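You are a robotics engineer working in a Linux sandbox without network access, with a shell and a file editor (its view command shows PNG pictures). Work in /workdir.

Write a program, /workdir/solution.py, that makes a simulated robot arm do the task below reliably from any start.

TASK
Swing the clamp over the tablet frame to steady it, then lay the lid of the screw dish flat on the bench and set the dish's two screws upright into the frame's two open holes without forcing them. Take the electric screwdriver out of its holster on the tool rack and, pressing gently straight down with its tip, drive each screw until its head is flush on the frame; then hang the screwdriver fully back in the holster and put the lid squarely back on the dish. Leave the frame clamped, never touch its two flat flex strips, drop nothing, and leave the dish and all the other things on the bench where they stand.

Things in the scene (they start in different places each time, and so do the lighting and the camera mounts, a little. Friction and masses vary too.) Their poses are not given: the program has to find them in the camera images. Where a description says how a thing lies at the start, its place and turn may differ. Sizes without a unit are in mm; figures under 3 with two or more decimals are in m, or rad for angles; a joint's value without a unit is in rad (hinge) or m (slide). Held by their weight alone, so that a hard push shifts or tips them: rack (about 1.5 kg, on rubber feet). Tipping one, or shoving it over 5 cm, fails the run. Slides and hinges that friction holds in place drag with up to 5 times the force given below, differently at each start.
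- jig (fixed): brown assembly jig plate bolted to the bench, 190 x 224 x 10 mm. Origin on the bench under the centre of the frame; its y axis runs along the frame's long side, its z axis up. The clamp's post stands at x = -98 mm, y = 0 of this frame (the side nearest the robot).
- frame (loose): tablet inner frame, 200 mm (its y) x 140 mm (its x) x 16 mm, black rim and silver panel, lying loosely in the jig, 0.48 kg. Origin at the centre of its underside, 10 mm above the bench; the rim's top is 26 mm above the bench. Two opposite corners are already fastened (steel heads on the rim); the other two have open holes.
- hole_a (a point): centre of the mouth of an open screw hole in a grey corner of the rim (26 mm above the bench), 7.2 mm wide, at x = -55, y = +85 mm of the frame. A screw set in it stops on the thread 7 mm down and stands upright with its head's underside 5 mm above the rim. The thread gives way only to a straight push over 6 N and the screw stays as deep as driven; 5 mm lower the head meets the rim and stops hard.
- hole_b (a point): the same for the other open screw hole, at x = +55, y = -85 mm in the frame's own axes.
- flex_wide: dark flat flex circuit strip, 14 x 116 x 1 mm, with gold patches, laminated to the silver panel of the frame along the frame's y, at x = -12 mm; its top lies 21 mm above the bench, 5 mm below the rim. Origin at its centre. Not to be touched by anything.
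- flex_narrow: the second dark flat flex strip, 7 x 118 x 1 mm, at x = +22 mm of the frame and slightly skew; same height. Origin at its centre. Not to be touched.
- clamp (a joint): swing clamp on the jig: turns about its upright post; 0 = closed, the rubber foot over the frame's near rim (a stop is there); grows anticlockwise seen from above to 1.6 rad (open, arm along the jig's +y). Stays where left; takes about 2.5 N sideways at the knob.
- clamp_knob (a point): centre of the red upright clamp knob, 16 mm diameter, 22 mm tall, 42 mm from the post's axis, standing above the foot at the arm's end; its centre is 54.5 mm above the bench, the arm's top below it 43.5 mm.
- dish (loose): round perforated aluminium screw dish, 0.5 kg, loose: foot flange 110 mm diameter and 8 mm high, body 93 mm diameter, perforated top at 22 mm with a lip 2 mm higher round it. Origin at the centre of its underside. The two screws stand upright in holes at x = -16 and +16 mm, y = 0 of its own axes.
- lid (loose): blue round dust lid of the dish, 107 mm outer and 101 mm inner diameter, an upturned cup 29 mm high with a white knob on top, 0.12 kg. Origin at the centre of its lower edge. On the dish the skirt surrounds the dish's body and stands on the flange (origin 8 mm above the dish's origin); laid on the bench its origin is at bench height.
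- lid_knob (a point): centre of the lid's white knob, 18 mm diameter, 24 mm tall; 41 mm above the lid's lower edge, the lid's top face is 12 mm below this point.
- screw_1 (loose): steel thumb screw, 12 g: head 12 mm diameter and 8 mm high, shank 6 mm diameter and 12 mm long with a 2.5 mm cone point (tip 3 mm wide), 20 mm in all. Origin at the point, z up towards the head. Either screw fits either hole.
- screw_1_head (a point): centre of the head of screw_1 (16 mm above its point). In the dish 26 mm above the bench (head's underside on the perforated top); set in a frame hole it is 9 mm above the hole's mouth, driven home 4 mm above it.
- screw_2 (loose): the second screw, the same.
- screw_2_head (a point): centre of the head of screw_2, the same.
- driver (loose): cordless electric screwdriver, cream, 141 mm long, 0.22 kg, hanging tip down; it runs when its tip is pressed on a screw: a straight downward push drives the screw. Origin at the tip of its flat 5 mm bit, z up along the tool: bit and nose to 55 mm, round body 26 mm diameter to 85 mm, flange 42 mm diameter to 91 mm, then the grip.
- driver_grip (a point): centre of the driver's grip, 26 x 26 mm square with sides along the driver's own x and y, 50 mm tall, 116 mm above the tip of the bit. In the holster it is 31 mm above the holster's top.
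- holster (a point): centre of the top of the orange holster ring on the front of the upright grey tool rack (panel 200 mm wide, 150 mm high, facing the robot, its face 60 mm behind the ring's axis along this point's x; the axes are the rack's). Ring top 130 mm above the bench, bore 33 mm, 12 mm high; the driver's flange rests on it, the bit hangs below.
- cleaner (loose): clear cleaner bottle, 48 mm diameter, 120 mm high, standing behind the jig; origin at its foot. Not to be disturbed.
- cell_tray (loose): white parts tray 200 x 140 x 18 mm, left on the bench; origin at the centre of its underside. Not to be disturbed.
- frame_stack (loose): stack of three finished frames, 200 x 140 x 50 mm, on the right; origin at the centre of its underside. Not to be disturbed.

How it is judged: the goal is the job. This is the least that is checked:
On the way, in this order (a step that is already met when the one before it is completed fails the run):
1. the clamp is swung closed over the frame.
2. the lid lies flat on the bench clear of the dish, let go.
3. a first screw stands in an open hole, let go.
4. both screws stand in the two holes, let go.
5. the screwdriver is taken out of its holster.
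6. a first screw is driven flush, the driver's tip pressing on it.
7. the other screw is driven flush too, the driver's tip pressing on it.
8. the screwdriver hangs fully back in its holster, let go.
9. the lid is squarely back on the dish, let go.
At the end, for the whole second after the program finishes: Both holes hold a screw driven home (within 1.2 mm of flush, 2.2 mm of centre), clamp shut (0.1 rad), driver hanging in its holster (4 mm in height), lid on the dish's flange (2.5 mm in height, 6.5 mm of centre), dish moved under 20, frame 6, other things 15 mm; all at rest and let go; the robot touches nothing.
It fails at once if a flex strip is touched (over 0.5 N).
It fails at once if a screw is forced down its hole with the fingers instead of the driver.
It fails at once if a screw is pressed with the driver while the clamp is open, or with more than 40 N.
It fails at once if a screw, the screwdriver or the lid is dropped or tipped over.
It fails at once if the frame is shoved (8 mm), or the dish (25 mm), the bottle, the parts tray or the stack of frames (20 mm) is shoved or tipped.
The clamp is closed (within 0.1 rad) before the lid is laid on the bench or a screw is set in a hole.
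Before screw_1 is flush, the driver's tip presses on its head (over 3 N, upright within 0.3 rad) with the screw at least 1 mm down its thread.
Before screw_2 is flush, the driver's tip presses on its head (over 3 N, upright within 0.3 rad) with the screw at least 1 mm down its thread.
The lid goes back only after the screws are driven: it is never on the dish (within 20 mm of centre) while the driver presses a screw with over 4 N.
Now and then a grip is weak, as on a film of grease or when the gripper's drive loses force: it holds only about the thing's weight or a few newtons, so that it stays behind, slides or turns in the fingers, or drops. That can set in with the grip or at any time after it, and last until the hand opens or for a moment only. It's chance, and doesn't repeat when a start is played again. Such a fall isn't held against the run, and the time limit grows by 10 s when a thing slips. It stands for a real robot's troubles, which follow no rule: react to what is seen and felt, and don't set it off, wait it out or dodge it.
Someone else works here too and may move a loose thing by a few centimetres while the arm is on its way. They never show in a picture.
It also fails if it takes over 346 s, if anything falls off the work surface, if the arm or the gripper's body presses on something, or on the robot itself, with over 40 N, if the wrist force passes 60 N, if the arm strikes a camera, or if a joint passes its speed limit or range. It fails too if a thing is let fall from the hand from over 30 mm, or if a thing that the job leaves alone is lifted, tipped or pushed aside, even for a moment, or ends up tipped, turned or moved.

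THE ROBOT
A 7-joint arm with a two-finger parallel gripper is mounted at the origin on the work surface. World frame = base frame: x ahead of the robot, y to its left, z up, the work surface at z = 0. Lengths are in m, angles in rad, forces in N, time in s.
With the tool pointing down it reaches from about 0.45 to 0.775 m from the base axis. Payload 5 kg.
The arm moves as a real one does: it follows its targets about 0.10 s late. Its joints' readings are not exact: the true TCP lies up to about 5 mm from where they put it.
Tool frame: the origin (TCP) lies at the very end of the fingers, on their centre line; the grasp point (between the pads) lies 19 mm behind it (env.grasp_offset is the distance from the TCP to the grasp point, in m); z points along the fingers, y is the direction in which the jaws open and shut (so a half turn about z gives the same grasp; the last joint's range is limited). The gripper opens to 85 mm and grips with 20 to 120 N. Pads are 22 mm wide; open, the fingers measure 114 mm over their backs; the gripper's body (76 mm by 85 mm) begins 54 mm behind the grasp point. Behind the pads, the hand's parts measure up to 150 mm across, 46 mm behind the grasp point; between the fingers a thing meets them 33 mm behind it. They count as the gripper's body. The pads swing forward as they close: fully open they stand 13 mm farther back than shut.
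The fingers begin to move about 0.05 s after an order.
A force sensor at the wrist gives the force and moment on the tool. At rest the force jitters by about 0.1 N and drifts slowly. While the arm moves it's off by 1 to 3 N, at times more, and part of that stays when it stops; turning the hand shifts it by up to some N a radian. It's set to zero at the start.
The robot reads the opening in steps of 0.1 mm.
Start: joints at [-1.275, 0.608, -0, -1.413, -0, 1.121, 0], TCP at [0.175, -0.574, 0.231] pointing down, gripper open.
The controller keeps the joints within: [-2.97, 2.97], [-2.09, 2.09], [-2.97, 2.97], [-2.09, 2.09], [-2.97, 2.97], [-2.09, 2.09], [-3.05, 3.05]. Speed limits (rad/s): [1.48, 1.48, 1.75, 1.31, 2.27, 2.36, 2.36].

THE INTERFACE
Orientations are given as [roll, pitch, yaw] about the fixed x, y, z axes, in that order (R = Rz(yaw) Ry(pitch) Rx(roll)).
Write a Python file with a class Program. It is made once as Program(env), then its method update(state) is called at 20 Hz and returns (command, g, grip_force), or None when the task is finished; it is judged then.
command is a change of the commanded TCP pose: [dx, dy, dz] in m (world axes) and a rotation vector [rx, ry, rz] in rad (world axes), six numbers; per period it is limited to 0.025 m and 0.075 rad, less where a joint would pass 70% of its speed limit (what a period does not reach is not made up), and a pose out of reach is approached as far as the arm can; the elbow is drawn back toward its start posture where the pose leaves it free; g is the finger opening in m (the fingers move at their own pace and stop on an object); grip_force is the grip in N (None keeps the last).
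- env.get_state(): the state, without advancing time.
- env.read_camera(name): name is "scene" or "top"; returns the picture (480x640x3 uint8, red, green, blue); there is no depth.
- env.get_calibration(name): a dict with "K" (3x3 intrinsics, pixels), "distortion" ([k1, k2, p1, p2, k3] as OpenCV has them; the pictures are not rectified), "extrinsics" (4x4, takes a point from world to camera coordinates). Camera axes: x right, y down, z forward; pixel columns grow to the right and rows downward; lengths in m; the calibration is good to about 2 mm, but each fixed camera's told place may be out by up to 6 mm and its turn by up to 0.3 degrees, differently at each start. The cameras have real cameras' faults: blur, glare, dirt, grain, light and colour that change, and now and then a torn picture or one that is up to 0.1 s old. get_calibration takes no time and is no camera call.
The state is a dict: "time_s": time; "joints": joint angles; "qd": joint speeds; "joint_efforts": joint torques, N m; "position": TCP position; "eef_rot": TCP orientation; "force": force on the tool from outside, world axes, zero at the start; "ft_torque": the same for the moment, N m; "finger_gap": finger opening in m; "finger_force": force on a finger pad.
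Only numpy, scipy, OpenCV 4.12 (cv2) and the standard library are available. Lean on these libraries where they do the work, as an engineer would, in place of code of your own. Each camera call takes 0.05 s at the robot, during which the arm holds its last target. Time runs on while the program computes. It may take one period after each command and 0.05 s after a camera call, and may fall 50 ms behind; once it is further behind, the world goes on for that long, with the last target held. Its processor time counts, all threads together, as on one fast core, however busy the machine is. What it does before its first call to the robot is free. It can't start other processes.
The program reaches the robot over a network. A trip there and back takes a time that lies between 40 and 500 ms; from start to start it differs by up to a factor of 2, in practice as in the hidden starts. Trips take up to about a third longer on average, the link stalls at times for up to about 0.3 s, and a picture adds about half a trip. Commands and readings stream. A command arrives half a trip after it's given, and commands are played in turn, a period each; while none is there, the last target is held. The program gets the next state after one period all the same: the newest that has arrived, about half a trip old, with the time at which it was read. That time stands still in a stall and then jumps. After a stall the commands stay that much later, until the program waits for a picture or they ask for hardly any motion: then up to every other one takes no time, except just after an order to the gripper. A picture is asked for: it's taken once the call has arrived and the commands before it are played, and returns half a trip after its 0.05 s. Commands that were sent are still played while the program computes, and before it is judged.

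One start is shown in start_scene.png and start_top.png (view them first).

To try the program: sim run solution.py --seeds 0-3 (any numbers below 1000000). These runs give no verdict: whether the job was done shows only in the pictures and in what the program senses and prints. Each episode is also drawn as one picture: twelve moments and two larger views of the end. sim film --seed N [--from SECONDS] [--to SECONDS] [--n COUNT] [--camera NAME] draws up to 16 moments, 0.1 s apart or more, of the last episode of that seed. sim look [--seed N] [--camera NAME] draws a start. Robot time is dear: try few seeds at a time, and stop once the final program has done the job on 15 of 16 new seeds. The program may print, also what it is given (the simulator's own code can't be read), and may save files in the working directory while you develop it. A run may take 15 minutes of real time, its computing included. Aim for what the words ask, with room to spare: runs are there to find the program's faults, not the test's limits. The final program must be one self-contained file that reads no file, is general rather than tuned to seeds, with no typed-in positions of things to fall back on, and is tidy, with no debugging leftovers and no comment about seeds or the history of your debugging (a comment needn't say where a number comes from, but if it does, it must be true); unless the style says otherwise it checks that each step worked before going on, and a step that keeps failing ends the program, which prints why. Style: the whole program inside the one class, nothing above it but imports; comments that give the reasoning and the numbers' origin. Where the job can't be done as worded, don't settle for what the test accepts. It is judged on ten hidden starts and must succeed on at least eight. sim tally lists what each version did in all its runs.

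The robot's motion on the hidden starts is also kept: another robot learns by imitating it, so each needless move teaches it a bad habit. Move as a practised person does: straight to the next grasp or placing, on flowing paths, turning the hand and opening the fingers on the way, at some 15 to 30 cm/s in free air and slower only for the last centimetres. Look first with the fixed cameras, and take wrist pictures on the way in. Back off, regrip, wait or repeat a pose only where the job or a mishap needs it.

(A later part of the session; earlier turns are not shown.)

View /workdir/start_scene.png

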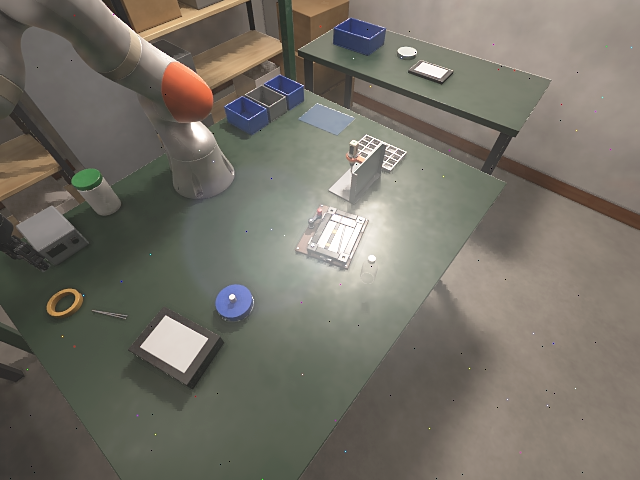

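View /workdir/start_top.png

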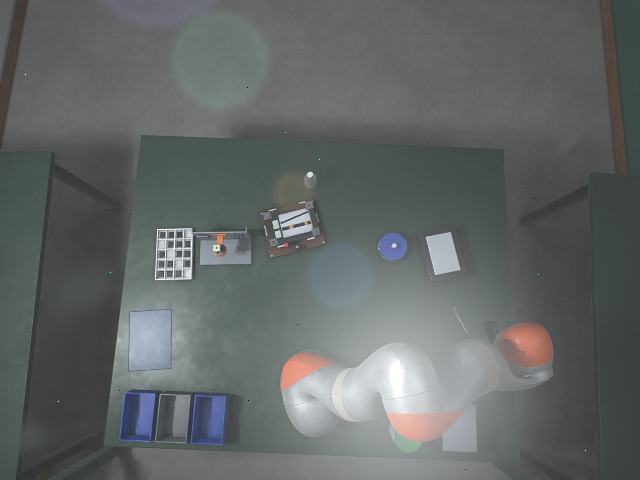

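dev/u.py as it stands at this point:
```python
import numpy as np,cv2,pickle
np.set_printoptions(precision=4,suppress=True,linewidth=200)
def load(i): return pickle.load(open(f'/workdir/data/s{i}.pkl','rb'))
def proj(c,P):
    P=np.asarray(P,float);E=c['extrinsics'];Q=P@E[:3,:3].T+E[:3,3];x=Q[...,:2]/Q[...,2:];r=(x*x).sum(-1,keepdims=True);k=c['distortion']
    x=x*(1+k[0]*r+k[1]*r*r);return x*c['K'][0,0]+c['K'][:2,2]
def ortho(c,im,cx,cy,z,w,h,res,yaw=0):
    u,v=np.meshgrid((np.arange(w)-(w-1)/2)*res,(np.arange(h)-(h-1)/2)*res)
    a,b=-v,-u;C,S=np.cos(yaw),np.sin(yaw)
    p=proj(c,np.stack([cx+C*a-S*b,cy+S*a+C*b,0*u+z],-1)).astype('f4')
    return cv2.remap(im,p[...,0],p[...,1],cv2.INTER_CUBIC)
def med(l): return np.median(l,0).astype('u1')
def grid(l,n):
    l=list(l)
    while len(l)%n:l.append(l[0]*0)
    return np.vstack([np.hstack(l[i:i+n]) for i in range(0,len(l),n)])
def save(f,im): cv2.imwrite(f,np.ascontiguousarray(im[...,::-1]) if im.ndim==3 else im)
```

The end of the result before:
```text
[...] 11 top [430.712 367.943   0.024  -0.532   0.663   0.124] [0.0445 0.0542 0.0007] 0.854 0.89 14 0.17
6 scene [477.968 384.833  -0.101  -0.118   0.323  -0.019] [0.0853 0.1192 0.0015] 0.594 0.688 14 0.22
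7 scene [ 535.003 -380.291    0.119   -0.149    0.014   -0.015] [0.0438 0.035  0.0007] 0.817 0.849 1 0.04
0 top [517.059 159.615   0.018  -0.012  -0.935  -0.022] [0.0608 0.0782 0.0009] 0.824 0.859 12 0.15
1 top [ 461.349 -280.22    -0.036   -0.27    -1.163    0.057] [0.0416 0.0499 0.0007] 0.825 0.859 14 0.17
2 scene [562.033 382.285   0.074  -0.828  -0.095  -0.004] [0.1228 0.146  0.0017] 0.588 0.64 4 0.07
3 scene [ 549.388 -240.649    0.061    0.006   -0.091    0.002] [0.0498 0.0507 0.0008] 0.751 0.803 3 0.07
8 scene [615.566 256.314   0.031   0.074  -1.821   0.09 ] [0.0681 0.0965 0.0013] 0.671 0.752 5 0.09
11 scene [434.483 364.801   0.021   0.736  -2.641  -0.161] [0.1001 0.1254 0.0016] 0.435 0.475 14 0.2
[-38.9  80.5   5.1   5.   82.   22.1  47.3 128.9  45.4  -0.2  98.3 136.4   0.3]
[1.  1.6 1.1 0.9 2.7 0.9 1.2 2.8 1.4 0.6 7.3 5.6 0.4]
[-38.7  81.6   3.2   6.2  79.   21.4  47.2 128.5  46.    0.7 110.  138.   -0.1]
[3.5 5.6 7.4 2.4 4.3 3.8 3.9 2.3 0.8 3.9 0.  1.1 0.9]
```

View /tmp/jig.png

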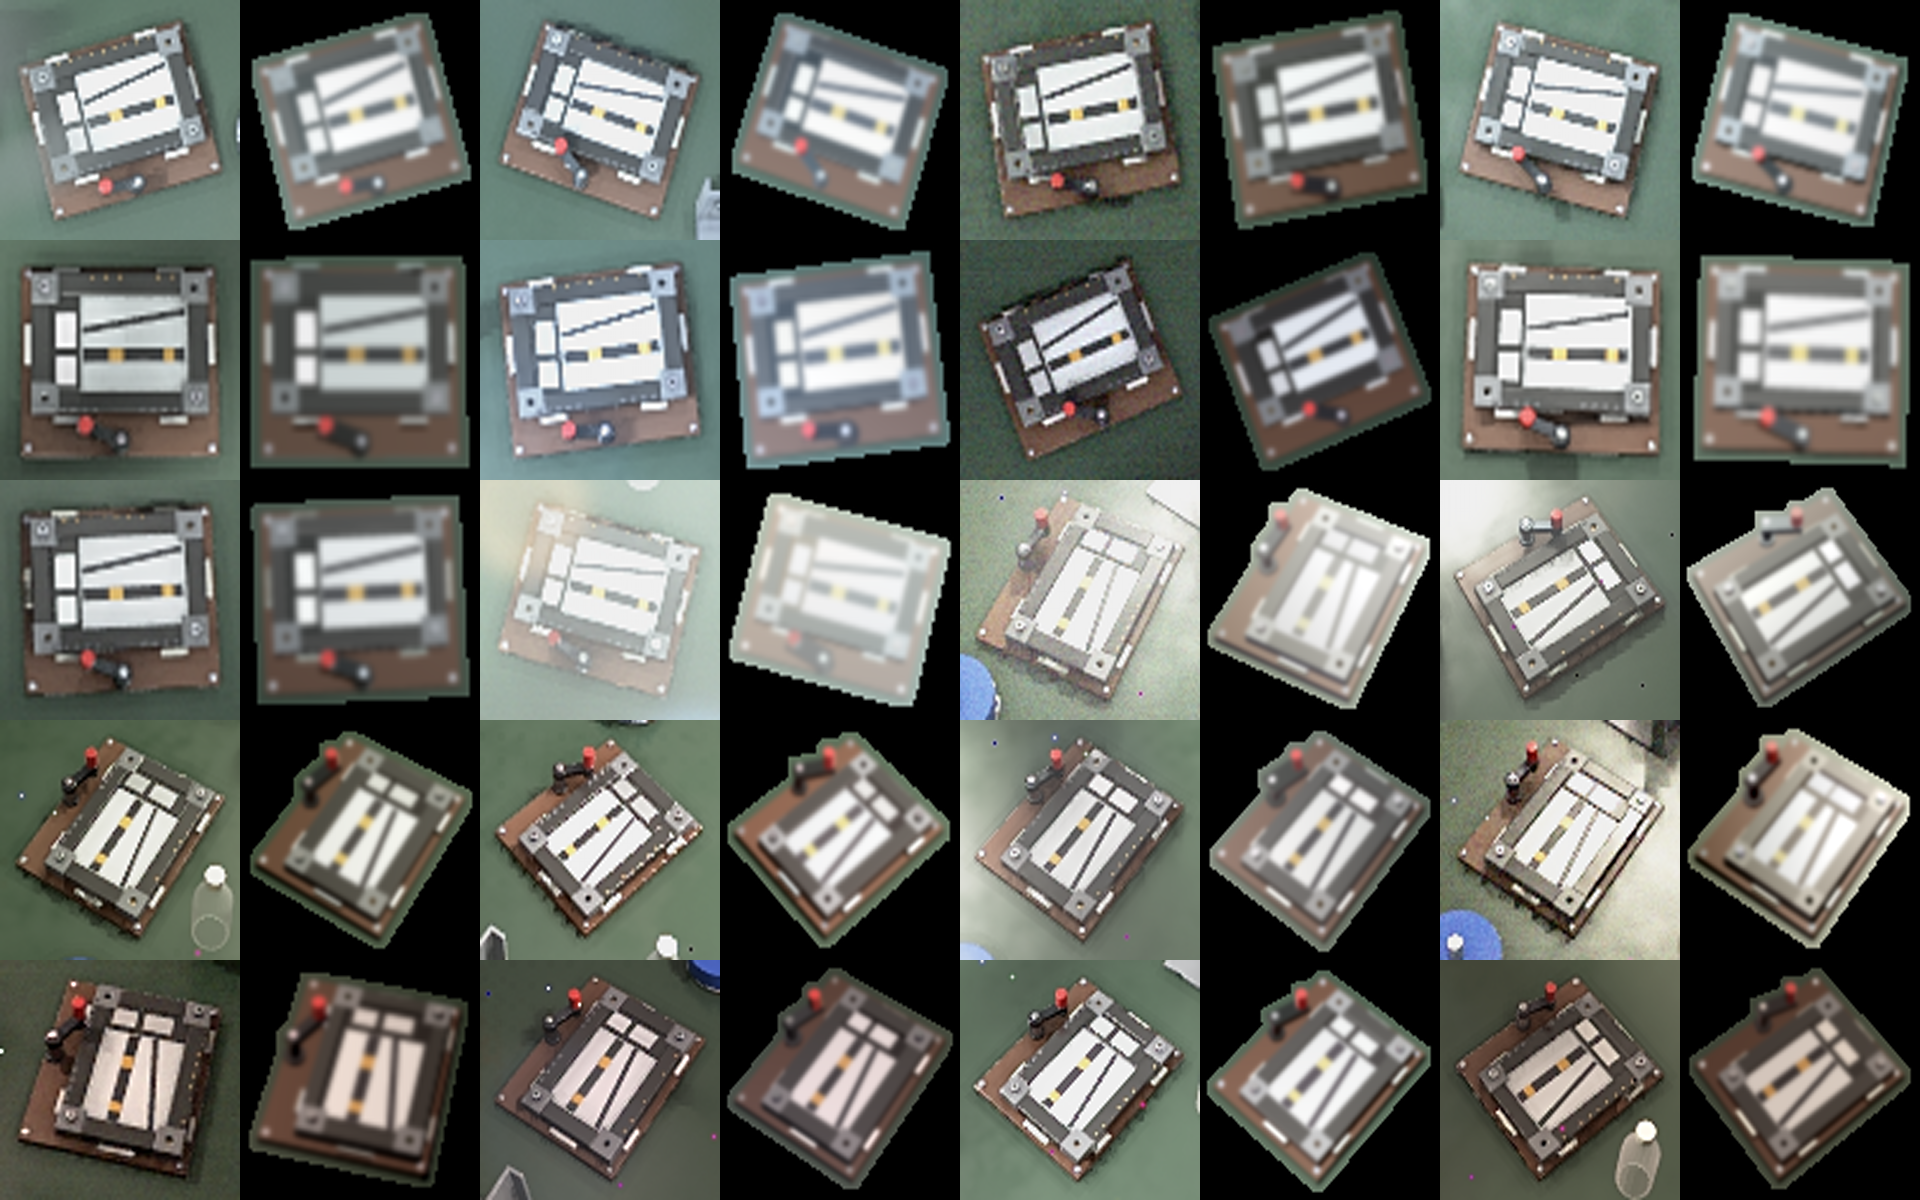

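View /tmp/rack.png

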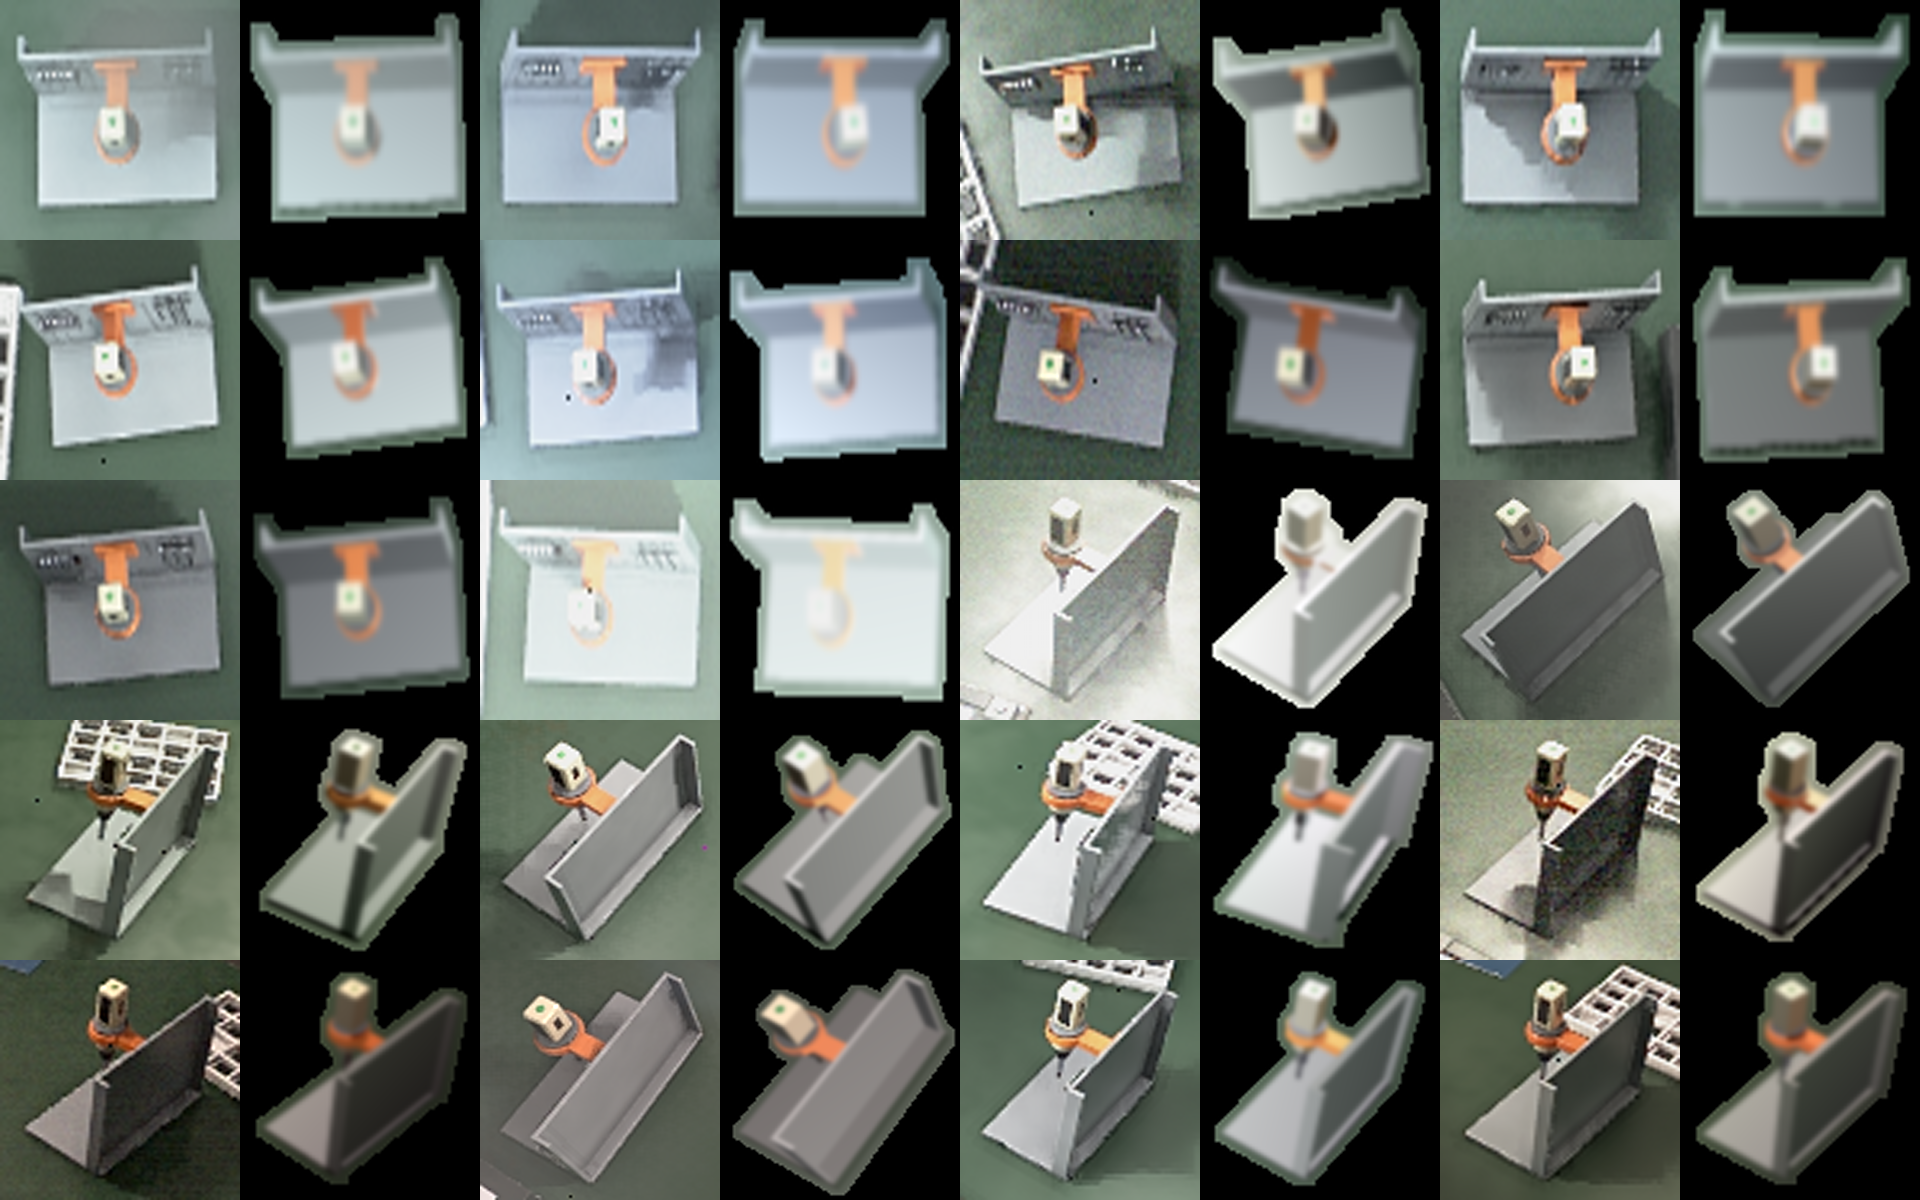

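```bash
cd /workdir/dev; cat > p_vision.py <<'E'
    # ------------------------------------------------------------------ shapes
    # Things are modelled as upright prisms. Sizes are the task's; details it does not
    # give (stops, bolts, chips, rack foot, holster arm) and the colours were measured
    # in the camera pictures.

    @staticmethod
    def turn(angle):
        return np.array([[np.cos(angle), -np.sin(angle)], [np.sin(angle), np.cos(angle)]])

    @staticmethod
    def heading(angle):
        return np.array([np.cos(angle), np.sin(angle)])

    def rect(self, x, y, length, width, angle=0.0):
        corners = np.array([[1, 1], [-1, 1], [-1, -1], [1, -1]]) * [length / 2, width / 2]
        return corners @ self.turn(angle).T + [x, y]

    def disc(self, x, y, diameter):
        angles = np.linspace(0, 2 * np.pi, 32 if diameter > 30 else 16, endpoint=False)
        return self.heading(angles).T * diameter / 2 + [x, y]

    def solid(self, *prisms):
        """Faces of prisms (outline, bottom, top, colour), listed back to front. Walls
        that face different ways are lit differently, so each way is a paint of its own."""
        points, faces = [], []
        for outline, bottom, top, colour in prisms:
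            n, first = len(outline), len(points)
            points += [(*p, top) for p in outline] + [(*p, bottom) for p in outline]
            for i in range(n if top > bottom else 0):
                j = (i + 1) % n
                dx, dy = outline[j] - outline[i]
                wall = 1 + round(np.arctan2(dy, dx) / (np.pi / 2)) % 4
                faces.append((first + np.array([j, i, n + i, n + j]), (colour, wall)))
            faces.append((first + np.arange(n), (colour, 0)))
        faces = [(f, self.paints.setdefault(paint, len(self.paints))) for f, paint in faces]
        return np.array(points), faces, np.array([f[:3] for f, _ in faces])

    def build_shapes(self):
        rect, disc, solid = self.rect, self.disc, self.solid
        brown, white, bolt = (115, 80, 65), (220, 220, 215), (200, 200, 210)
        floor, rim, corner = (62, 62, 62), (70, 70, 72), (140, 142, 150)
        silver, flex, gold = (215, 215, 215), (55, 55, 58), (220, 180, 90)
        black, steel, red = (45, 46, 52), (185, 186, 192), (220, 60, 55)
        foot, panel, orange = (165, 170, 178), (160, 165, 175), (240, 130, 60)
        cream, green, blue = (240, 235, 205), (70, 200, 90), (60, 100, 210)
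        self.paints = {((80, 110, 90), 0): 0}       # paint 0 is the bench
        self.jig_shape = solid(
            (rect(-15, 0, 190, 224), 0, 10, brown),
            *[(disc(x, y, 8), 12, 12, bolt) for x in (72, -102) for y in (-104, 104)],
            *[(rect(-74, y, 5, 30), 10, 17, white) for y in (-60, 60)],
            (rect(0, 104, 40, 5), 10, 17, white),
            (rect(0, 0, 140, 200), 10, 20, floor),
            *[(rect(74, y, 5, 30), 10, 17, white) for y in (-60, 60)],
            (rect(0, -104, 40, 5), 10, 17, white),
            (rect(0, -17, 95, 122.5), 20, 20, silver),
            (rect(12, 62, 35.5, 23), 25, 25, silver), (rect(-28, 62, 28, 23), 25, 25, silver),
            (rect(-12, -16, 14, 116), 21, 21, flex), (rect(22, -16, 7, 118, 0.163), 21, 21, flex),
            (rect(-12, 4, 14, 18), 21, 21, gold), (rect(-12, -55.6, 14, 14), 21, 21, gold),
            *[(rect(x, 0, 20, 200), 20, 26, rim) for x in (-60, 60)],
            *[(rect(0, y, 140, 20), 20, 26, rim) for y in (90, -90)],
            *[(rect(x, y, 30, 30), 26, 26, corner) for x in (-55, 55) for y in (-85, 85)],
            *[(disc(x, y, 7.2), 26, 26, (30, 30, 30)) for x, y in self.HOLES],
            *[(disc(-x, y, 12), 26, 34, steel) for x, y in self.HOLES])
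        self.clamp_shape = solid(
            (disc(0, 0, 24), 10, 14, black), (disc(0, 0, 12), 14, 36, black),
            (rect(21, 0, 56, 18), 36, 43.5, black), (disc(0, 0, 10), 49, 49, (190, 190, 190)),
            (disc(42, 0, 16), 43.5, 65.5, red))
        self.lid_shape = solid((disc(0, 0, 107), 0, 29, blue), (disc(0, 0, 18), 29, 53, white))
        self.rack_foot_shape = solid((rect(21, 0, 120, 200), 0, 5, foot))
        face = [(rect(62.5, 0, 5, 200), 5, 150, panel)]
        ribs = [(rect(73, y, 16, 4), 5, 150, panel) for y in (98, -98)]
        self.rack_front_shape, self.rack_back_shape = solid(*ribs, *face), solid(*face, *ribs)
        self.holster_shape = solid(
            (rect(58, 0, 4, 45), 100, 136, orange), (rect(40, 0, 36, 22), 118, 129, orange),
            (disc(0, 0, 48), 118, 130, orange))
        self.bit_shape = solid(
            (disc(0, 0, 5), 0, 30, rim), (disc(0, 0, 13), 30, 55, rim), (disc(0, 0, 26), 55, 73, white))
        self.handle_shape = solid(
            (disc(0, 0, 42), 85, 91, corner), (rect(0, 0, 26, 26), 91, 141, cream),
            (disc(0, 0, 8), 141, 141, green))
        self.dish_shape = solid(
            (disc(0, 0, 110), 0, 8, (180, 180, 184)), (disc(0, 0, 93), 8, 24, (195, 195, 200)),
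            (disc(0, 0, 87), 23, 23, (170, 170, 174)))
        self.head_shape = solid((disc(0, 0, 12), 0, 8, (215, 215, 220)))

    # A model maps a pose (x, y, ...) to parts (shape, x, y, z, yaw), back to front.

    def jig_model(self, cam, pose):
        """Pose: x, y, yaw and, if given, the clamp's angle."""
        parts = [(self.jig_shape, *pose[:2], 0, pose[2])]
        if len(pose) > 3:
            parts.append((self.clamp_shape, *self.on(pose, self.POST), 0, pose[2] + pose[3]))
        return parts

    def lid_model(self, height):
        return lambda cam, pose: [(self.lid_shape, *pose[:2], height, 0)]

    def rack_model(self, loaded):
        def model(cam, pose):
            x, y, yaw = pose
            tool = [(self.holster_shape, x, y, 0, yaw)]
            if loaded:
                tool = [(self.bit_shape, x, y, 45, yaw), *tool, (self.handle_shape, x, y, 45, yaw)]
            foot = (self.rack_foot_shape, x, y, 0, yaw)
            if (self.cams[cam]["at"][:2] - pose[:2]) @ self.heading(yaw) < 60:
                return [foot, (self.rack_front_shape, x, y, 0, yaw), *tool]
            return [foot, *tool, (self.rack_back_shape, x, y, 0, yaw)]
        return model

    def on(self, pose, point):
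        """Where a point given in a thing's own axes lies."""
        return pose[:2] + self.turn(pose[2]) @ point

    # ------------------------------------------------------------------ vision

    def project(self, cam, points):
        """Pixels of world points (cv2.projectPoints is too slow for whole pictures)."""
        c = self.cams[cam]
        q = (points - c["at"]) @ c["R"].T
        x, y = q[..., 0] / q[..., 2], q[..., 1] / q[..., 2]
        k1, k2, p1, p2, k3 = c["distortion"]
        r = x * x + y * y
        radial = 1 + r * (k1 + r * (k2 + r * k3)) + 2 * (p1 * y + p2 * x)
        return np.stack([(x * radial + p2 * r) * c["K"][0, 0] + c["K"][0, 2],
                         (y * radial + p1 * r) * c["K"][1, 1] + c["K"][1, 2]], -1)

    def part_pixels(self, cam, part):
        (points, _, _), x, y, z, yaw = part
        return self.project(cam, np.c_[points[:, :2] @ self.turn(yaw).T + [x, y], points[:, 2] + z])

    def window(self, cam, parts, margin):
        """Corner and size of the piece of the picture that holds the parts."""
        pixels = np.vstack([self.part_pixels(cam, part) for part in parts])
        low = np.clip(pixels.min(0).astype(int) - margin, 0, [632, 472])
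        return low, np.clip(pixels.max(0).astype(int) + margin + 2, low + 8, [640, 480]) - low

    def draw(self, cam, parts, corner, size, fine):
        """The parts' paint numbers, drawn `fine` times finer than the camera's pixels."""
        canvas = np.zeros(size[::-1] * fine, np.uint8)
        for part in parts:
            _, faces, lead = part[0]
            uv = (self.part_pixels(cam, part) - corner + 0.5) * fine - 0.5
            a, b = uv[lead[:, 1]] - uv[lead[:, 0]], uv[lead[:, 2]] - uv[lead[:, 1]]
            uv = np.round(uv * 16).astype(np.int32)
            for i in np.flatnonzero(a[:, 0] * b[:, 1] < a[:, 1] * b[:, 0]):     # facing the camera
                cv2.fillConvexPoly(canvas, uv[faces[i][0]], faces[i][1], cv2.LINE_8, 4)
        return canvas

    @staticmethod
    def colour_in(canvas, palette, size):
        return cv2.resize(cv2.LUT(cv2.merge([canvas] * 3), palette), tuple(size), interpolation=cv2.INTER_AREA)

    def plan_pixels(self, cam, centre, half, height):
        """Pixel of each cell of a level grid (rows along x, columns along y)."""
        nx, ny = (np.broadcast_to(half, 2) // self.CELL).astype(int)
        x, y = np.mgrid[-nx:nx + 1, -ny:ny + 1] * self.CELL
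        points = np.dstack([x + centre[0], y + centre[1], np.full(x.shape, height)])
        return self.project(cam, points).astype(np.float32)

    def match(self, cam, parts, centre, reach, half, height, tint):
        """Correlation of the drawn parts with the picture for every shift up to `reach`.
        Both are seen in plan at `height`, in the colour mix `tint`, with glare removed."""
        palette = np.zeros((256, 1, 3), np.float32)
        for (colour, wall), number in self.paints.items():
            palette[number] = np.multiply(colour, 0.65 if wall else 1.0)
        corner, size = self.window(cam, parts, 3)
        drawn = self.colour_in(self.draw(cam, parts, corner, size, 2), palette, size)

        def plan(picture, pixels):
            grey = cv2.remap(picture, pixels, None, cv2.INTER_LINEAR, borderMode=cv2.BORDER_REPLICATE)
            grey = grey @ np.float32(tint)
            return cv2.GaussianBlur(grey, (0, 0), 0.8) - cv2.blur(grey, (31, 31))

        key = (cam, *centre, *np.ravel(reach), half, height, tint)
        if key not in self.plans:
            self.plans[key] = plan(self.pictures[cam], self.plan_pixels(cam, centre, np.add(reach, half), height))
        template = plan(drawn, self.plan_pixels(cam, centre, half, height) - np.float32(corner))
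        return cv2.matchTemplate(self.plans[key], template, cv2.TM_CCOEFF_NORMED)

    def search(self, model, centre, reach, half, height, tint, yaws=(0.0,), cams=CAMERAS):
        """Coarse pose in each camera and its score. The cameras vote together, each allowed
        12 mm for its mounting error, so glare or a look-alike in one does not mislead."""
        slack, best = 4, None
        for yaw in yaws:
            pose = np.r_[centre, yaw]
            maps = {cam: self.match(cam, model(cam, pose), centre, reach, half, height, tint) for cam in cams}
            votes = np.mean([cv2.dilate(m, np.ones((2 * slack + 1,) * 2)) for m in maps.values()], 0)
            if best is None or votes.max() > best[0]:
                best = votes.max(), np.unravel_index(votes.argmax(), votes.shape), yaw, maps
        score, cell, yaw, maps = best
        low, poses = np.maximum(np.subtract(cell, slack), 0), {}
        for cam, m in maps.items():
            near = m[low[0]:cell[0] + slack + 1, low[1]:cell[1] + slack + 1]
            peak = low + np.unravel_index(near.argmax(), near.shape)
            poses[cam] = np.r_[centre + (peak - np.array(m.shape) // 2) * self.CELL, yaw]
        return poses, score

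    def fit(self, cam, model, pose, steps, rounds=5):
        """Refine a pose to a fraction of a pixel (a pixel is 3 to 4 mm) by drawing the model
        and comparing. Each paint's colour is solved for, so the lighting does not matter;
        Cauchy weights discount shadows and dirt. `steps` are the finite differences, 0 for
        a value held fixed. Returns the pose and the share of the picture it explains."""
        fine = 6
        pose = np.array(pose, float)
        moves = np.diag(steps)[np.flatnonzero(steps)]
        corner, size = self.window(cam, model(cam, pose), 5)
        w, h = size
        piece = np.s_[corner[1]:corner[1] + h, corner[0]:corner[0] + w]
        seen = cv2.GaussianBlur(self.pictures[cam][piece], (0, 0), 0.6)
        owner = np.arange(w * h).reshape(h, w).repeat(fine, 0).repeat(fine, 1)
        glare = np.dstack(np.meshgrid(np.linspace(-1, 1, w), np.linspace(-1, 1, h)))
        trust = np.ones((h, w))
        for _ in range(rounds):
            canvas = self.draw(cam, model(cam, pose), corner, size, fine)
            used = np.flatnonzero(cv2.calcHist([canvas], [0], None, [256], [0, 256]))
            n, index = len(used), np.zeros(256, np.uint8)
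            index[used] = range(n)
            cover = np.bincount((owner * n + cv2.LUT(canvas, index)).ravel(), minlength=w * h * n)
            cover = np.float32(cover).reshape(h, w, n) / fine ** 2
            mask = (cv2.dilate(np.uint8(cover[..., 0] < 0.9), np.ones((5, 5))) > 0) & ~self.hidden[cam][piece]
            if mask.sum() < 3 * n:
                return pose, 0.0
            basis = np.dstack([cv2.GaussianBlur(cover, (0, 0), 0.8), glare])[mask]
            target, weight = seen[mask] - seen[mask].mean(0), trust[mask][:, None]
            for _ in range(2):
                colours = np.linalg.solve((basis * weight).T @ basis + 0.02 * np.eye(n + 2),
                                          (basis * weight).T @ target)
                misfit = target - basis @ colours
                spread = (misfit * weight).T @ misfit / weight.sum()
                whiten = np.linalg.cholesky(np.linalg.inv(spread + np.eye(3) * (0.02 * spread.trace() + 0.3)))
                weight = 1 / (1 + ((misfit @ whiten) ** 2).sum(1, keepdims=True) / 4)
            trust[mask] = weight[:, 0]
            if not len(moves):
                break
            palette = np.zeros((256, 1, 3), np.float32)
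            palette[used, 0] = colours[:n] @ whiten
            slopes = []
            for move in moves:
                ahead, behind = (self.colour_in(self.draw(cam, model(cam, p), corner, size, fine), palette, size)
                                 for p in (pose + move, pose - move))
                slopes.append((cv2.GaussianBlur(ahead - behind, (0, 0), 0.8)[mask] * weight ** 0.5).ravel() / 2)
            slopes = np.array(slopes)
            change = np.linalg.solve(slopes @ slopes.T + 0.5 * np.eye(len(moves)),
                                     slopes @ (misfit @ whiten * weight ** 0.5).ravel())
            pose += np.clip(1.4 * change, -3, 3) @ moves      # reweighting alone steps too short
            if abs(change).max() < 0.08:
                break
        return pose, 1 - (misfit ** 2).sum() / ((target ** 2).sum() + 1e-6)

    def look(self, cams=CAMERAS, count=1):
        """Take pictures and mark in them what the arm hides."""
        self.plans = {}
        for cam in cams:
            shots = [np.float32(self.env.read_camera(cam)) for _ in range(count)]
            self.pictures[cam] = sum(shots) / count
            self.hidden[cam] = self.arm_outline(cam, self.target)

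    def arm_outline(self, cam, hand):
        """The arm, the hand's body and the two fingers as thick lines in the picture."""
        _, shoulder, elbow, wrist = self.posture(hand[:3])
        tip, up = hand[:3], np.array([0, 0, 1.0])
        across = np.r_[self.heading(hand[3] + np.pi / 2), 0]
        limbs = [(shoulder, elbow, 90), (elbow, wrist, 85), (wrist, tip + 200 * up, 60),
                 (tip + 200 * up, tip + 105 * up, 48)]
        for side in (across, -across):
            pad = tip + side * (self.opening / 2 + 6)
            limbs += [(pad + 8 * up, pad + 40 * up, 15), (pad + 45 * up, tip + 50 * side + 90 * up, 24)]
        outline = np.zeros((480, 640), np.uint8)
        c = self.cams[cam]
        for a, b, radius in limbs:
            ends = self.project(cam, np.array([a, b])).round().astype(int)
            width = 2 * radius * c["K"][0, 0] / (((a + b) / 2 - c["at"]) @ c["R"][2])
            cv2.line(outline, ends[0], ends[1], 1, round(width))
        return outline > 0

    def in_view(self, cam, centre, half, height):
        """Share of a level square that the arm leaves visible."""
        u, v = np.clip(self.plan_pixels(cam, centre, half, height), 0, [639, 479]).astype(int).T
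        return 1 - self.hidden[cam][v, u].mean()

    # ------------------------------------------------------------ registration
    # Each camera may be 6 mm and 0.3 degrees out and the arm 5 mm, but a screw's point has
    # only 2.1 mm of room ((7.2 - 3) / 2). A Kalman filter therefore estimates both cameras'
    # mounting errors (6 values each) and the offsets of the first six joints from things
    # that both cameras see and from what the hand touches in the course of the job.

    def posture(self, tip):
        """Joints 1, 2, 4 and 6, shoulder, elbow and wrist with the tool pointing down.
        The link lengths are those of the KUKA iiwa 14; they reproduce the start pose."""
        shoulder, wrist = np.array([0, 0, 360.0]), np.add(tip, [0, 0, 299.5])
        x, y, z = np.moveaxis(wrist - shoulder, -1, 0)
        span = np.minimum(np.sqrt(x * x + y * y + z * z), 818)
        azimuth = np.arctan2(y, x)
        lean = np.arctan2(np.hypot(x, y), z) - np.arccos((420 ** 2 + span ** 2 - 400 ** 2) / (840 * span))
        bend = np.arccos((span ** 2 - 420 ** 2 - 400 ** 2) / (2 * 420 * 400))
        upper = np.stack([np.sin(lean) * np.cos(azimuth), np.sin(lean) * np.sin(azimuth), np.cos(lean)], -1)
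        return np.stack([azimuth, lean, bend, np.pi - lean - bend], -1), shoulder, shoulder + 420 * upper, wrist

    def arm_error(self, point):
        """How the arm's reading at a point departs from the truth, per error value."""
        (azimuth, *_), shoulder, elbow, wrist = self.posture(point)
        hinge = np.r_[self.heading(azimuth + np.pi / 2), 0]
        axes = [(0, 0, 1), hinge, (elbow - shoulder) / 420, hinge, (wrist - elbow) / 400, hinge]
        effect = np.zeros((3, 18))
        effect[:, 12:] = np.cross(axes, point - np.array([shoulder, shoulder, elbow, elbow, wrist, wrist])).T
        return effect

    def camera_error(self, cam, point):
        """How the true place of a point of known height departs from the one seen."""
        ray = point - self.cams[cam]["at"]
        shift = np.c_[np.eye(3), np.cross(np.eye(3), ray).T]
        effect, first = np.zeros((2, 18)), 6 * self.CAMERAS.index(cam)
        effect[:, first:first + 6] = shift[:2] - np.outer(ray[:2] / ray[2], shift[2])
        return effect

    def learn(self, effect, value, noise):
        """Kalman update; a reading over 4.5 sigma off is a misreading and is refused."""
        effect = np.atleast_2d(effect)
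        surprise = value - effect @ self.errors
        inverse = np.linalg.inv(effect @ self.doubt @ effect.T + noise ** 2 * np.eye(len(effect)))
        if surprise @ inverse @ surprise > 4.5 ** 2:
            return False
        gain = self.doubt @ effect.T @ inverse
        self.errors += gain @ surprise
        self.doubt -= gain @ effect @ self.doubt
        return True

    def learn_pair(self, seen, height, noise):
        """Both cameras saw the same point."""
        (a, p), (b, q) = seen.items()
        effect = self.camera_error(a, np.r_[p[:2], height]) - self.camera_error(b, np.r_[q[:2], height])
        return self.learn(effect, q[:2] - p[:2], noise)

    def sighting(self, seen, height):
        """A point seen ({camera: x, y}) as a mean place and the errors' effect on reaching it."""
        place = np.mean([p[:2] for p in seen.values()], 0)
        point = np.r_[place, height]
        return place, np.mean([self.camera_error(cam, point) for cam in seen], 0) + self.arm_error(point)[:2]

    def reach(self, seen, height):
        """The arm's x and y for a point seen."""
        place, effect = self.sighting(seen, height)
        return place + effect @ self.errors

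    def level(self, place, height):
        """The arm's z for a true height."""
        return height + self.arm_error(np.r_[place, height])[2] @ self.errors

    def expect(self, cam, place, height):
        """Where a camera will see a point given in the arm's x and y."""
        return 2 * place - self.reach({cam: place}, height)

E
cat > p_motion.py <<'E'
    # ------------------------------------------------------------------ motion
    # A hand pose is (x, y, z, yaw), the tool pointing down; the jaws open along yaw + 90
    # degrees. Every routine is a generator that yields one hand pose per period.

    def move(self, *stops, opening=None, blend=40.0):
        """Flow through stops (x, y, z, yaw[, speed]) with rounded corners, as fast as the
        speed, the acceleration and the joints allow. The fingers go to `opening` once the
        first stop is passed."""
        poses = np.array([self.target] + [stop[:4] for stop in stops], float)
        speeds = [stop[4] if len(stop) > 4 else self.SPEED for stop in stops]
        scale = np.array([1, 1, 1, 100])        # a radian of yaw counts as 100 mm of path
        lengths = np.linalg.norm(np.diff(poses, axis=0) * scale, axis=1) + 1e-6
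        path, limit, leg = [poses[:1]], [[speeds[0]]], [[0]]
        for i, speed in enumerate(speeds):
            start, corner = path[-1][-1], poses[i + 1]
            cut = min(blend, lengths[i] / 2, lengths[i + 1] / 2) if i + 1 < len(speeds) else 0
            entry = corner + (poses[i] - corner) * cut / lengths[i]
            pieces = [(np.linspace(start, entry, int(lengths[i]) + 6)[1:], speed, i)]
            if cut:
                leave = corner + (poses[i + 2] - corner) * cut / lengths[i + 1]
                t = np.linspace(0, 1, 2 * int(cut) + 5)[1:, None]
                before, after = np.split((1 - t) ** 2 * entry + 2 * t * (1 - t) * corner + t ** 2 * leave, 2)
                pieces += [(before, speed, i), (after, speeds[i + 1], i + 1)]
            for points, pace, number in pieces:
                path.append(points)
                limit.append([pace] * len(points))
                leg.append([number] * len(points))
        path, limit, leg = np.vstack(path), np.concatenate(limit), np.concatenate(leg)
        keep = np.r_[True, np.linalg.norm(np.diff(path, axis=0) * scale, axis=1) > 1e-4]
        path, limit, leg = path[keep], limit[keep], leg[keep]
        if len(path) < 3:
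            return
        s = np.r_[0, np.cumsum(np.linalg.norm(np.diff(path, axis=0) * scale, axis=1))]
        joints = self.posture(path[:, :3])[0]
        rates = np.gradient(np.c_[joints, joints[:, 0] - path[:, 3], path[:, 3]], s, axis=0)
        curvature = np.linalg.norm(np.gradient(np.gradient(path * scale, s, axis=0), s, axis=0), axis=1)
        square = np.min([limit ** 2.0, (self.RATES / (abs(rates) + 1e-9)).min(1) ** 2,
                         self.ACCELERATION / (curvature + 1e-9)], 0)
        square[[0, -1]] = 0
        gained = 2 * self.ACCELERATION * s      # v^2 changes by at most 2 a ds, forward and back
        square = np.minimum(gained + np.minimum.accumulate(square - gained),
                            np.minimum.accumulate((square + gained)[::-1])[::-1] - gained)
        pace = np.sqrt(np.maximum(square, 0))
        times = np.r_[0, np.cumsum(2 * np.diff(s) / (pace[1:] + pace[:-1]))]
        for t in np.linspace(0, times[-1], int(times[-1] / self.PERIOD) + 2)[1:]:
            if opening is not None and np.interp(t, times, leg) >= min(1, leg[-1]):
                self.opening = opening
            yield np.array([np.interp(t, times, column) for column in path.T])

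    def hold(self, seconds):
        for _ in range(round(seconds / self.PERIOD)):
            yield self.target

E
cat > p_head.py <<'E'
import cv2
import numpy as np


class Program:
    """Clamp a tablet frame, set and drive its two screws, and put everything back.

    Lengths are in mm, angles in rad, forces in N and moments in N mm; only update()
    speaks the robot's metres.
    """

    CAMERAS = ("top", "scene")
    PERIOD = 0.05
    CELL = 3.0                          # plan-view cell, a little under a pixel on the bench
    GREY, BLUE, ORANGE = (0.33, 0.33, 0.33), (-0.4, -0.6, 1.0), (1.0, -0.6, -0.4)   # colour mixes
    HOLES = ((-55, 85), (55, -85))      # in the frame's axes, from the task
    POST = (-98, 0)                     # the clamp's post in the jig's axes, from the task
    SPEED, ACCELERATION = 280.0, 700.0
    # The controller clips at 70 % of a joint's limit and at 1.5 rad/s of turn and never makes
    # up the loss, so paths keep to 60 % for joints 1, 2, 4, 6 and 7, and to 1.3 rad/s.
    RATES = np.r_[0.6 * np.array([1.48, 1.48, 1.31, 2.36, 2.36]), 1.3]

    def __init__(self, env):
        cv2.setNumThreads(1)
        self.env = env
        self.cams = {}
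        for cam in self.CAMERAS:
            told = env.get_calibration(cam)
            view = np.array(told["extrinsics"])
            self.cams[cam] = {"K": np.array(told["K"]), "distortion": np.array(told["distortion"]),
                              "R": view[:3, :3], "at": -1000 * view[:3, :3].T @ view[:3, 3]}
        self.build_shapes()
        self.pictures, self.hidden, self.plans = {}, {}, {}
        # One sigma is taken as about half the task's bounds: 3 mm and 0.14 degrees for a camera,
        # and 0.002 rad for a joint, which gives some 2.5 mm at the hand.
        self.errors = np.zeros(18)
        self.doubt = np.diag(np.square(([3.0] * 3 + [0.0025] * 3) * 2 + [0.002] * 6))
        state = env.get_state()
        self.target = np.r_[1000 * np.array(state["position"]), state["eef_rot"][2]]
        self.opening, self.squeeze = 85.0, 40.0
        self.job = self.work()

    def update(self, state):
        self.state = state
        pose = next(self.job, None)
        if pose is None:
            return None
        step, self.target = pose - self.target, np.array(pose)
        return np.r_[step[:3] / 1000, 0, 0, step[3]], self.opening / 1000, self.squeeze

E
cat > p_job.py <<'E'
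    def survey(self):
        self.look(count=2)
        middle, reach = np.array([590.0, 0.0]), (210, 510)
        rough, s1 = self.search(self.jig_model, middle, (180, 330), 102, 22, self.GREY, np.arange(-0.72, 0.73, 0.12))
        self.jig = {}
        for cam, pose in rough.items():
            pose, q = self.fit(cam, self.jig_model, pose, [1.5, 1.5, 0.02], 4)
            angles = np.arange(-0.1, 1.75, 0.05)
            arc = self.on(pose, self.POST) + 42 * self.heading(pose[2] + angles).T
            pixels = np.float32(self.project(cam, np.c_[arc, np.full(len(arc), 58)]))
            red = cv2.remap(cv2.blur(self.pictures[cam], (3, 3)), pixels[None], None, cv2.INTER_LINEAR)[0] @ [1, -1.3, 0.3]
            self.jig[cam], q = self.fit(cam, self.jig_model, np.r_[pose, angles[red.argmax()]], [1, 1, 0.01, 0.03], 3)
            print(cam, 'jig', self.jig[cam], round(q, 2), round(s1,2))
        rough, s = self.search(self.lid_model(8), middle, reach, 75, 37, self.BLUE)
        self.lid = {}
        for cam, pose in rough.items():
            self.lid[cam], q = self.fit(cam, self.lid_model(8), pose[:2], [1, 1])
            print(cam, 'lid', self.lid[cam], round(q, 2), round(s,2))
        rough, s0 = self.search(self.rack_model(True), middle, reach, 66, 130, self.ORANGE)
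        rough, s = self.search(self.rack_model(True), self.sighting(rough, 130)[0], 24, 120, 130, self.GREY, np.arange(-0.48, 0.5, 0.08))
        self.rack = {}
        for cam, pose in rough.items():
            self.rack[cam], q = self.fit(cam, self.rack_model(True), pose, [1, 1, 0.01], 6)
            print(cam, 'rack', self.rack[cam], round(q, 2), round(s0,2), round(s,2))
        pairs = [({c: self.on(p, h) for c, p in self.jig.items()}, 22, .4) for h in self.HOLES] + [(self.lid, 37, .5), (self.rack, 120, .8)]
        print([self.learn_pair(*p) for p in pairs])
        print([self.reach({'top': s['top']}, z) - self.reach({'scene': s['scene']}, z) for s, z, _ in pairs])

    def work(self):
        self.survey()
        yield self.target
E
cat > mk.sh <<'E'
cd /workdir/dev; cat p_head.py p_job.py p_motion.py p_vision.py | sed -e :a -e '/^\n*$/{$d;N;ba' -e '}' > ../solution.py
E
sh mk.sh; cat > off.py <<'E'
from u import *
import sys,time;sys.path.insert(0,'..')
from solution import Program
np.set_printoptions(precision=3)
class Env:
    def __init__(s,d): s.d=d;s.k=0
    def get_calibration(s,n): return s.d['cal'][n]
    def get_state(s): return s.d['st']
    def read_camera(s,n): s.k+=1;return s.d['img'][n][s.k%len(s.d['img'][n])]
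if __name__=='__main__':
  for i in range(12):
    d=load(i);p=Program(Env(d));t=time.process_time();p.survey();print(i,'cpu',time.process_time()-t)
    for n,l in d['img'].items():
      for a in range(3):
        f=[cv2.phaseCorrelate(*[np.float32(l[k][r:r+60].mean(2)) for k in(a,(a+1)%3)])[0] for r in range(60,420,60)]
        if np.abs(f).max()>.5: print('   TORN',n,a,np.array(f).T)
E
OPENBLAS_NUM_THREADS=1 python3 off.py
```

```text
top jig [525.356 -99.717   0.244   1.459] 0.94 0.81
scene jig [514.704 -99.356   0.245   1.463] 0.89 0.81
top lid [ 491.09  -311.957] 0.93 0.94
scene lid [ 480.363 -312.551] 0.9 0.94
top rack [516.193 159.645   0.013] 0.85 0.67 0.5
scene rack [504.215 163.949   0.019] 0.86 0.67 0.5
[True, True, True, True]
[array([-0.521,  0.598]), array([ 0.284, -0.14 ]), array([ 0.189, -0.008]), array([ 0.603, -1.807])]
0 cpu 0.326374925
top jig [666.635 -64.906  -0.359   0.994] 0.92 0.86
scene jig [675.018 -78.532  -0.359   1.027] 0.9 0.86
top lid [493.242 375.054] 0.92 0.94
scene lid [500.478 360.926] 0.91 0.94
top rack [ 460.581 -280.218   -0.04 ] 0.86 0.88 0.63
scene rack [ 467.935 -293.529   -0.035] 0.71 0.88 0.63
[True, True, True, True]
[array([-0.304,  0.102]), array([-0.007, -0.014]), array([0.284, 0.01 ]), array([ 0.428, -0.197])]
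1 cpu 0.31912764200000004
top jig [564.433  18.96    0.121   1.322] 0.95 0.92
scene jig [554.084  21.746   0.122   1.309] 0.94 0.92
top lid [ 661.317 -200.084] 0.93 0.95
scene lid [ 650.915 -196.685] 0.89 0.95
top rack [573.623 379.042   0.073] 0.68 0.85 0.44
scene rack [561.102 384.075   0.075] 0.63 0.85 0.44
[True, True, True, True]
[array([-0.43 ,  0.267]), array([-0.034,  0.247]), array([ 0.441, -0.446]), array([ 0.875, -0.924])]
2 cpu 0.308389778
top jig [581.191 112.065  -0.184   1.049] 0.94 0.81
scene jig [580.94  116.498  -0.181   1.044] 0.93 0.81
top lid [470.42  329.799] 0.89 0.95
scene lid [470.658 332.55 ] 0.89 0.95
top rack [ 548.863 -245.868    0.057] 0.65 0.9 0.7
scene rack [ 549.052 -240.09     0.06 ] 0.79 0.9 0.7
[True, True, True, True]
[array([ 0.312, -0.451]), array([-0.194,  0.201]), array([-0.207,  0.504]), array([ 0.08 , -0.402])]
3 cpu 0.31699171199999987
top jig [505.402 -73.093   0.061   1.281] 0.89 0.84
scene jig [505.225 -69.897   0.068   1.281] 0.9 0.84
top lid [ 522.948 -323.288] 0.94 0.89
scene lid [ 525.085 -322.137] 0.9 0.89
top rack [529.308 357.426   0.166] 0.87 0.89 0.56
scene rack [525.722 366.579   0.177] 0.59 0.89 0.56
[True, True, True, True]
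[array([-0.296,  0.715]), array([ 0.506, -0.646]), array([-0.332,  0.385]), array([-0.029, -1.246])]
4 cpu 0.317537003
top jig [557.688  54.49    0.046   1.497] 0.93 0.72
scene jig [557.4    52.469   0.053   1.502] 0.88 0.72
top lid [ 554.053 -166.791] 0.93 0.95
scene lid [ 555.31  -169.263] 0.9 0.95
top rack [505.56  333.073  -0.011] 0.79 0.8 0.51
scene rack [502.173 332.863  -0.001] 0.75 0.8 0.51
[True, True, True, True]
[array([-0.183,  0.406]), array([ 0.085, -0.144]), array([-0.147, -0.068]), array([ 0.762, -0.833])]
5 cpu 0.30999393899999994
top jig [576.463  80.12    0.413   1.077] 0.94 0.85
scene jig [578.481  85.972   0.411   1.098] 0.94 0.85
top lid [ 647.68  -165.278] 0.94 0.96
scene lid [ 649.874 -159.406] 0.94 0.96
top rack [474.748 380.316  -0.112] 0.81 0.83 0.61
scene rack [477.04  386.243  -0.106] 0.61 0.83 0.61
[True, True, True, True]
[array([ 0.013, -0.071]), array([0.147, 0.096]), array([-0.196, -0.078]), array([-0.178,  0.017])]
6 cpu 0.3211870939999999
top jig [549.918 -67.648   0.042   1.224] 0.93 0.87
scene jig [545.578 -63.484   0.036   1.226] 0.95 0.87
top lid [574.991 170.409] 0.9 0.97
scene lid [571.515 174.387] 0.88 0.97
top rack [ 538.871 -383.515    0.121] 0.68 0.83 0.62
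scene rack [ 534.886 -379.96     0.12 ] 0.81 0.83 0.62
[True, True, True, True]
[array([-0.195, -0.267]), array([0.46 , 0.074]), array([-0.113,  0.136]), array([-0.742,  0.382])]
7 cpu 0.3629643690000002
top jig [606.349 -54.062  -0.007   1.252] 0.94 0.87
scene jig [613.79  -55.021  -0.006   1.225] 0.91 0.87
top lid [ 464.457 -350.696] 0.94 0.93
scene lid [ 473.474 -350.271] 0.85 0.93
top rack [607.559 258.248   0.033] 0.88 0.88 0.66
scene rack [615.299 255.494   0.035] 0.71 0.88 0.66
[True, True, True, True]
[array([ 0.393, -0.291]), array([-0.035,  0.376]), array([-0.405, -0.26 ]), array([-0.499,  0.326])]
8 cpu 0.3204799829999998
top jig [641.47   18.833   0.171   1.19 ] 0.86 0.61
scene jig [630.296  21.73    0.175   1.064] 0.81 0.61
top lid [487.995 332.923] 0.74 0.77
scene lid [475.409 338.156] 0.87 0.77
top rack [ 488.824 -391.675    0.081] 0.88 0.78 0.73
scene rack [ 478.302 -389.247    0.082] 0.84 0.78 0.73
[True, True, True, True]
[array([-0.073,  0.802]), array([-0.044, -0.247]), array([ 0.18 , -0.604]), array([ 0.123, -0.666])]
9 cpu 0.31163189999999963
top jig [524.321  26.87    0.051   1.457] 0.89 0.54
scene jig [541.204  17.163   0.054   1.548] 0.58 0.54
top lid [647.718 271.282] 0.9 0.93
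scene lid [650.658 275.936] 0.9 0.93
top rack [ 592.836 -277.968    0.093] 0.9 0.86 0.68
scene rack [ 596.706 -275.116    0.103] 0.8 0.86 0.68
[True, True, False, False]
[array([ 0.158, -0.012]), array([-0.212,  0.043]), array([ 13.461, -14.323]), array([ 12.898, -12.125])]
10 cpu 0.3678955509999997
top jig [648.628  24.627  -0.225   1.315] 0.88 0.89
scene jig [652.877  20.879  -0.225   1.312] 0.93 0.89
top lid [ 579.974 -382.476] 0.92 0.93
scene lid [ 584.408 -384.566] 0.91 0.93
top rack [429.944 368.565   0.008] 0.88 0.87 0.51
scene rack [433.571 364.916   0.017] 0.44 0.87 0.51
[True, True, True, True]
[array([-0.099,  0.096]), array([-0.09 ,  0.406]), array([-0.005, -0.589]), array([ 0.718, -0.431])]
11 cpu 0.347917904
```

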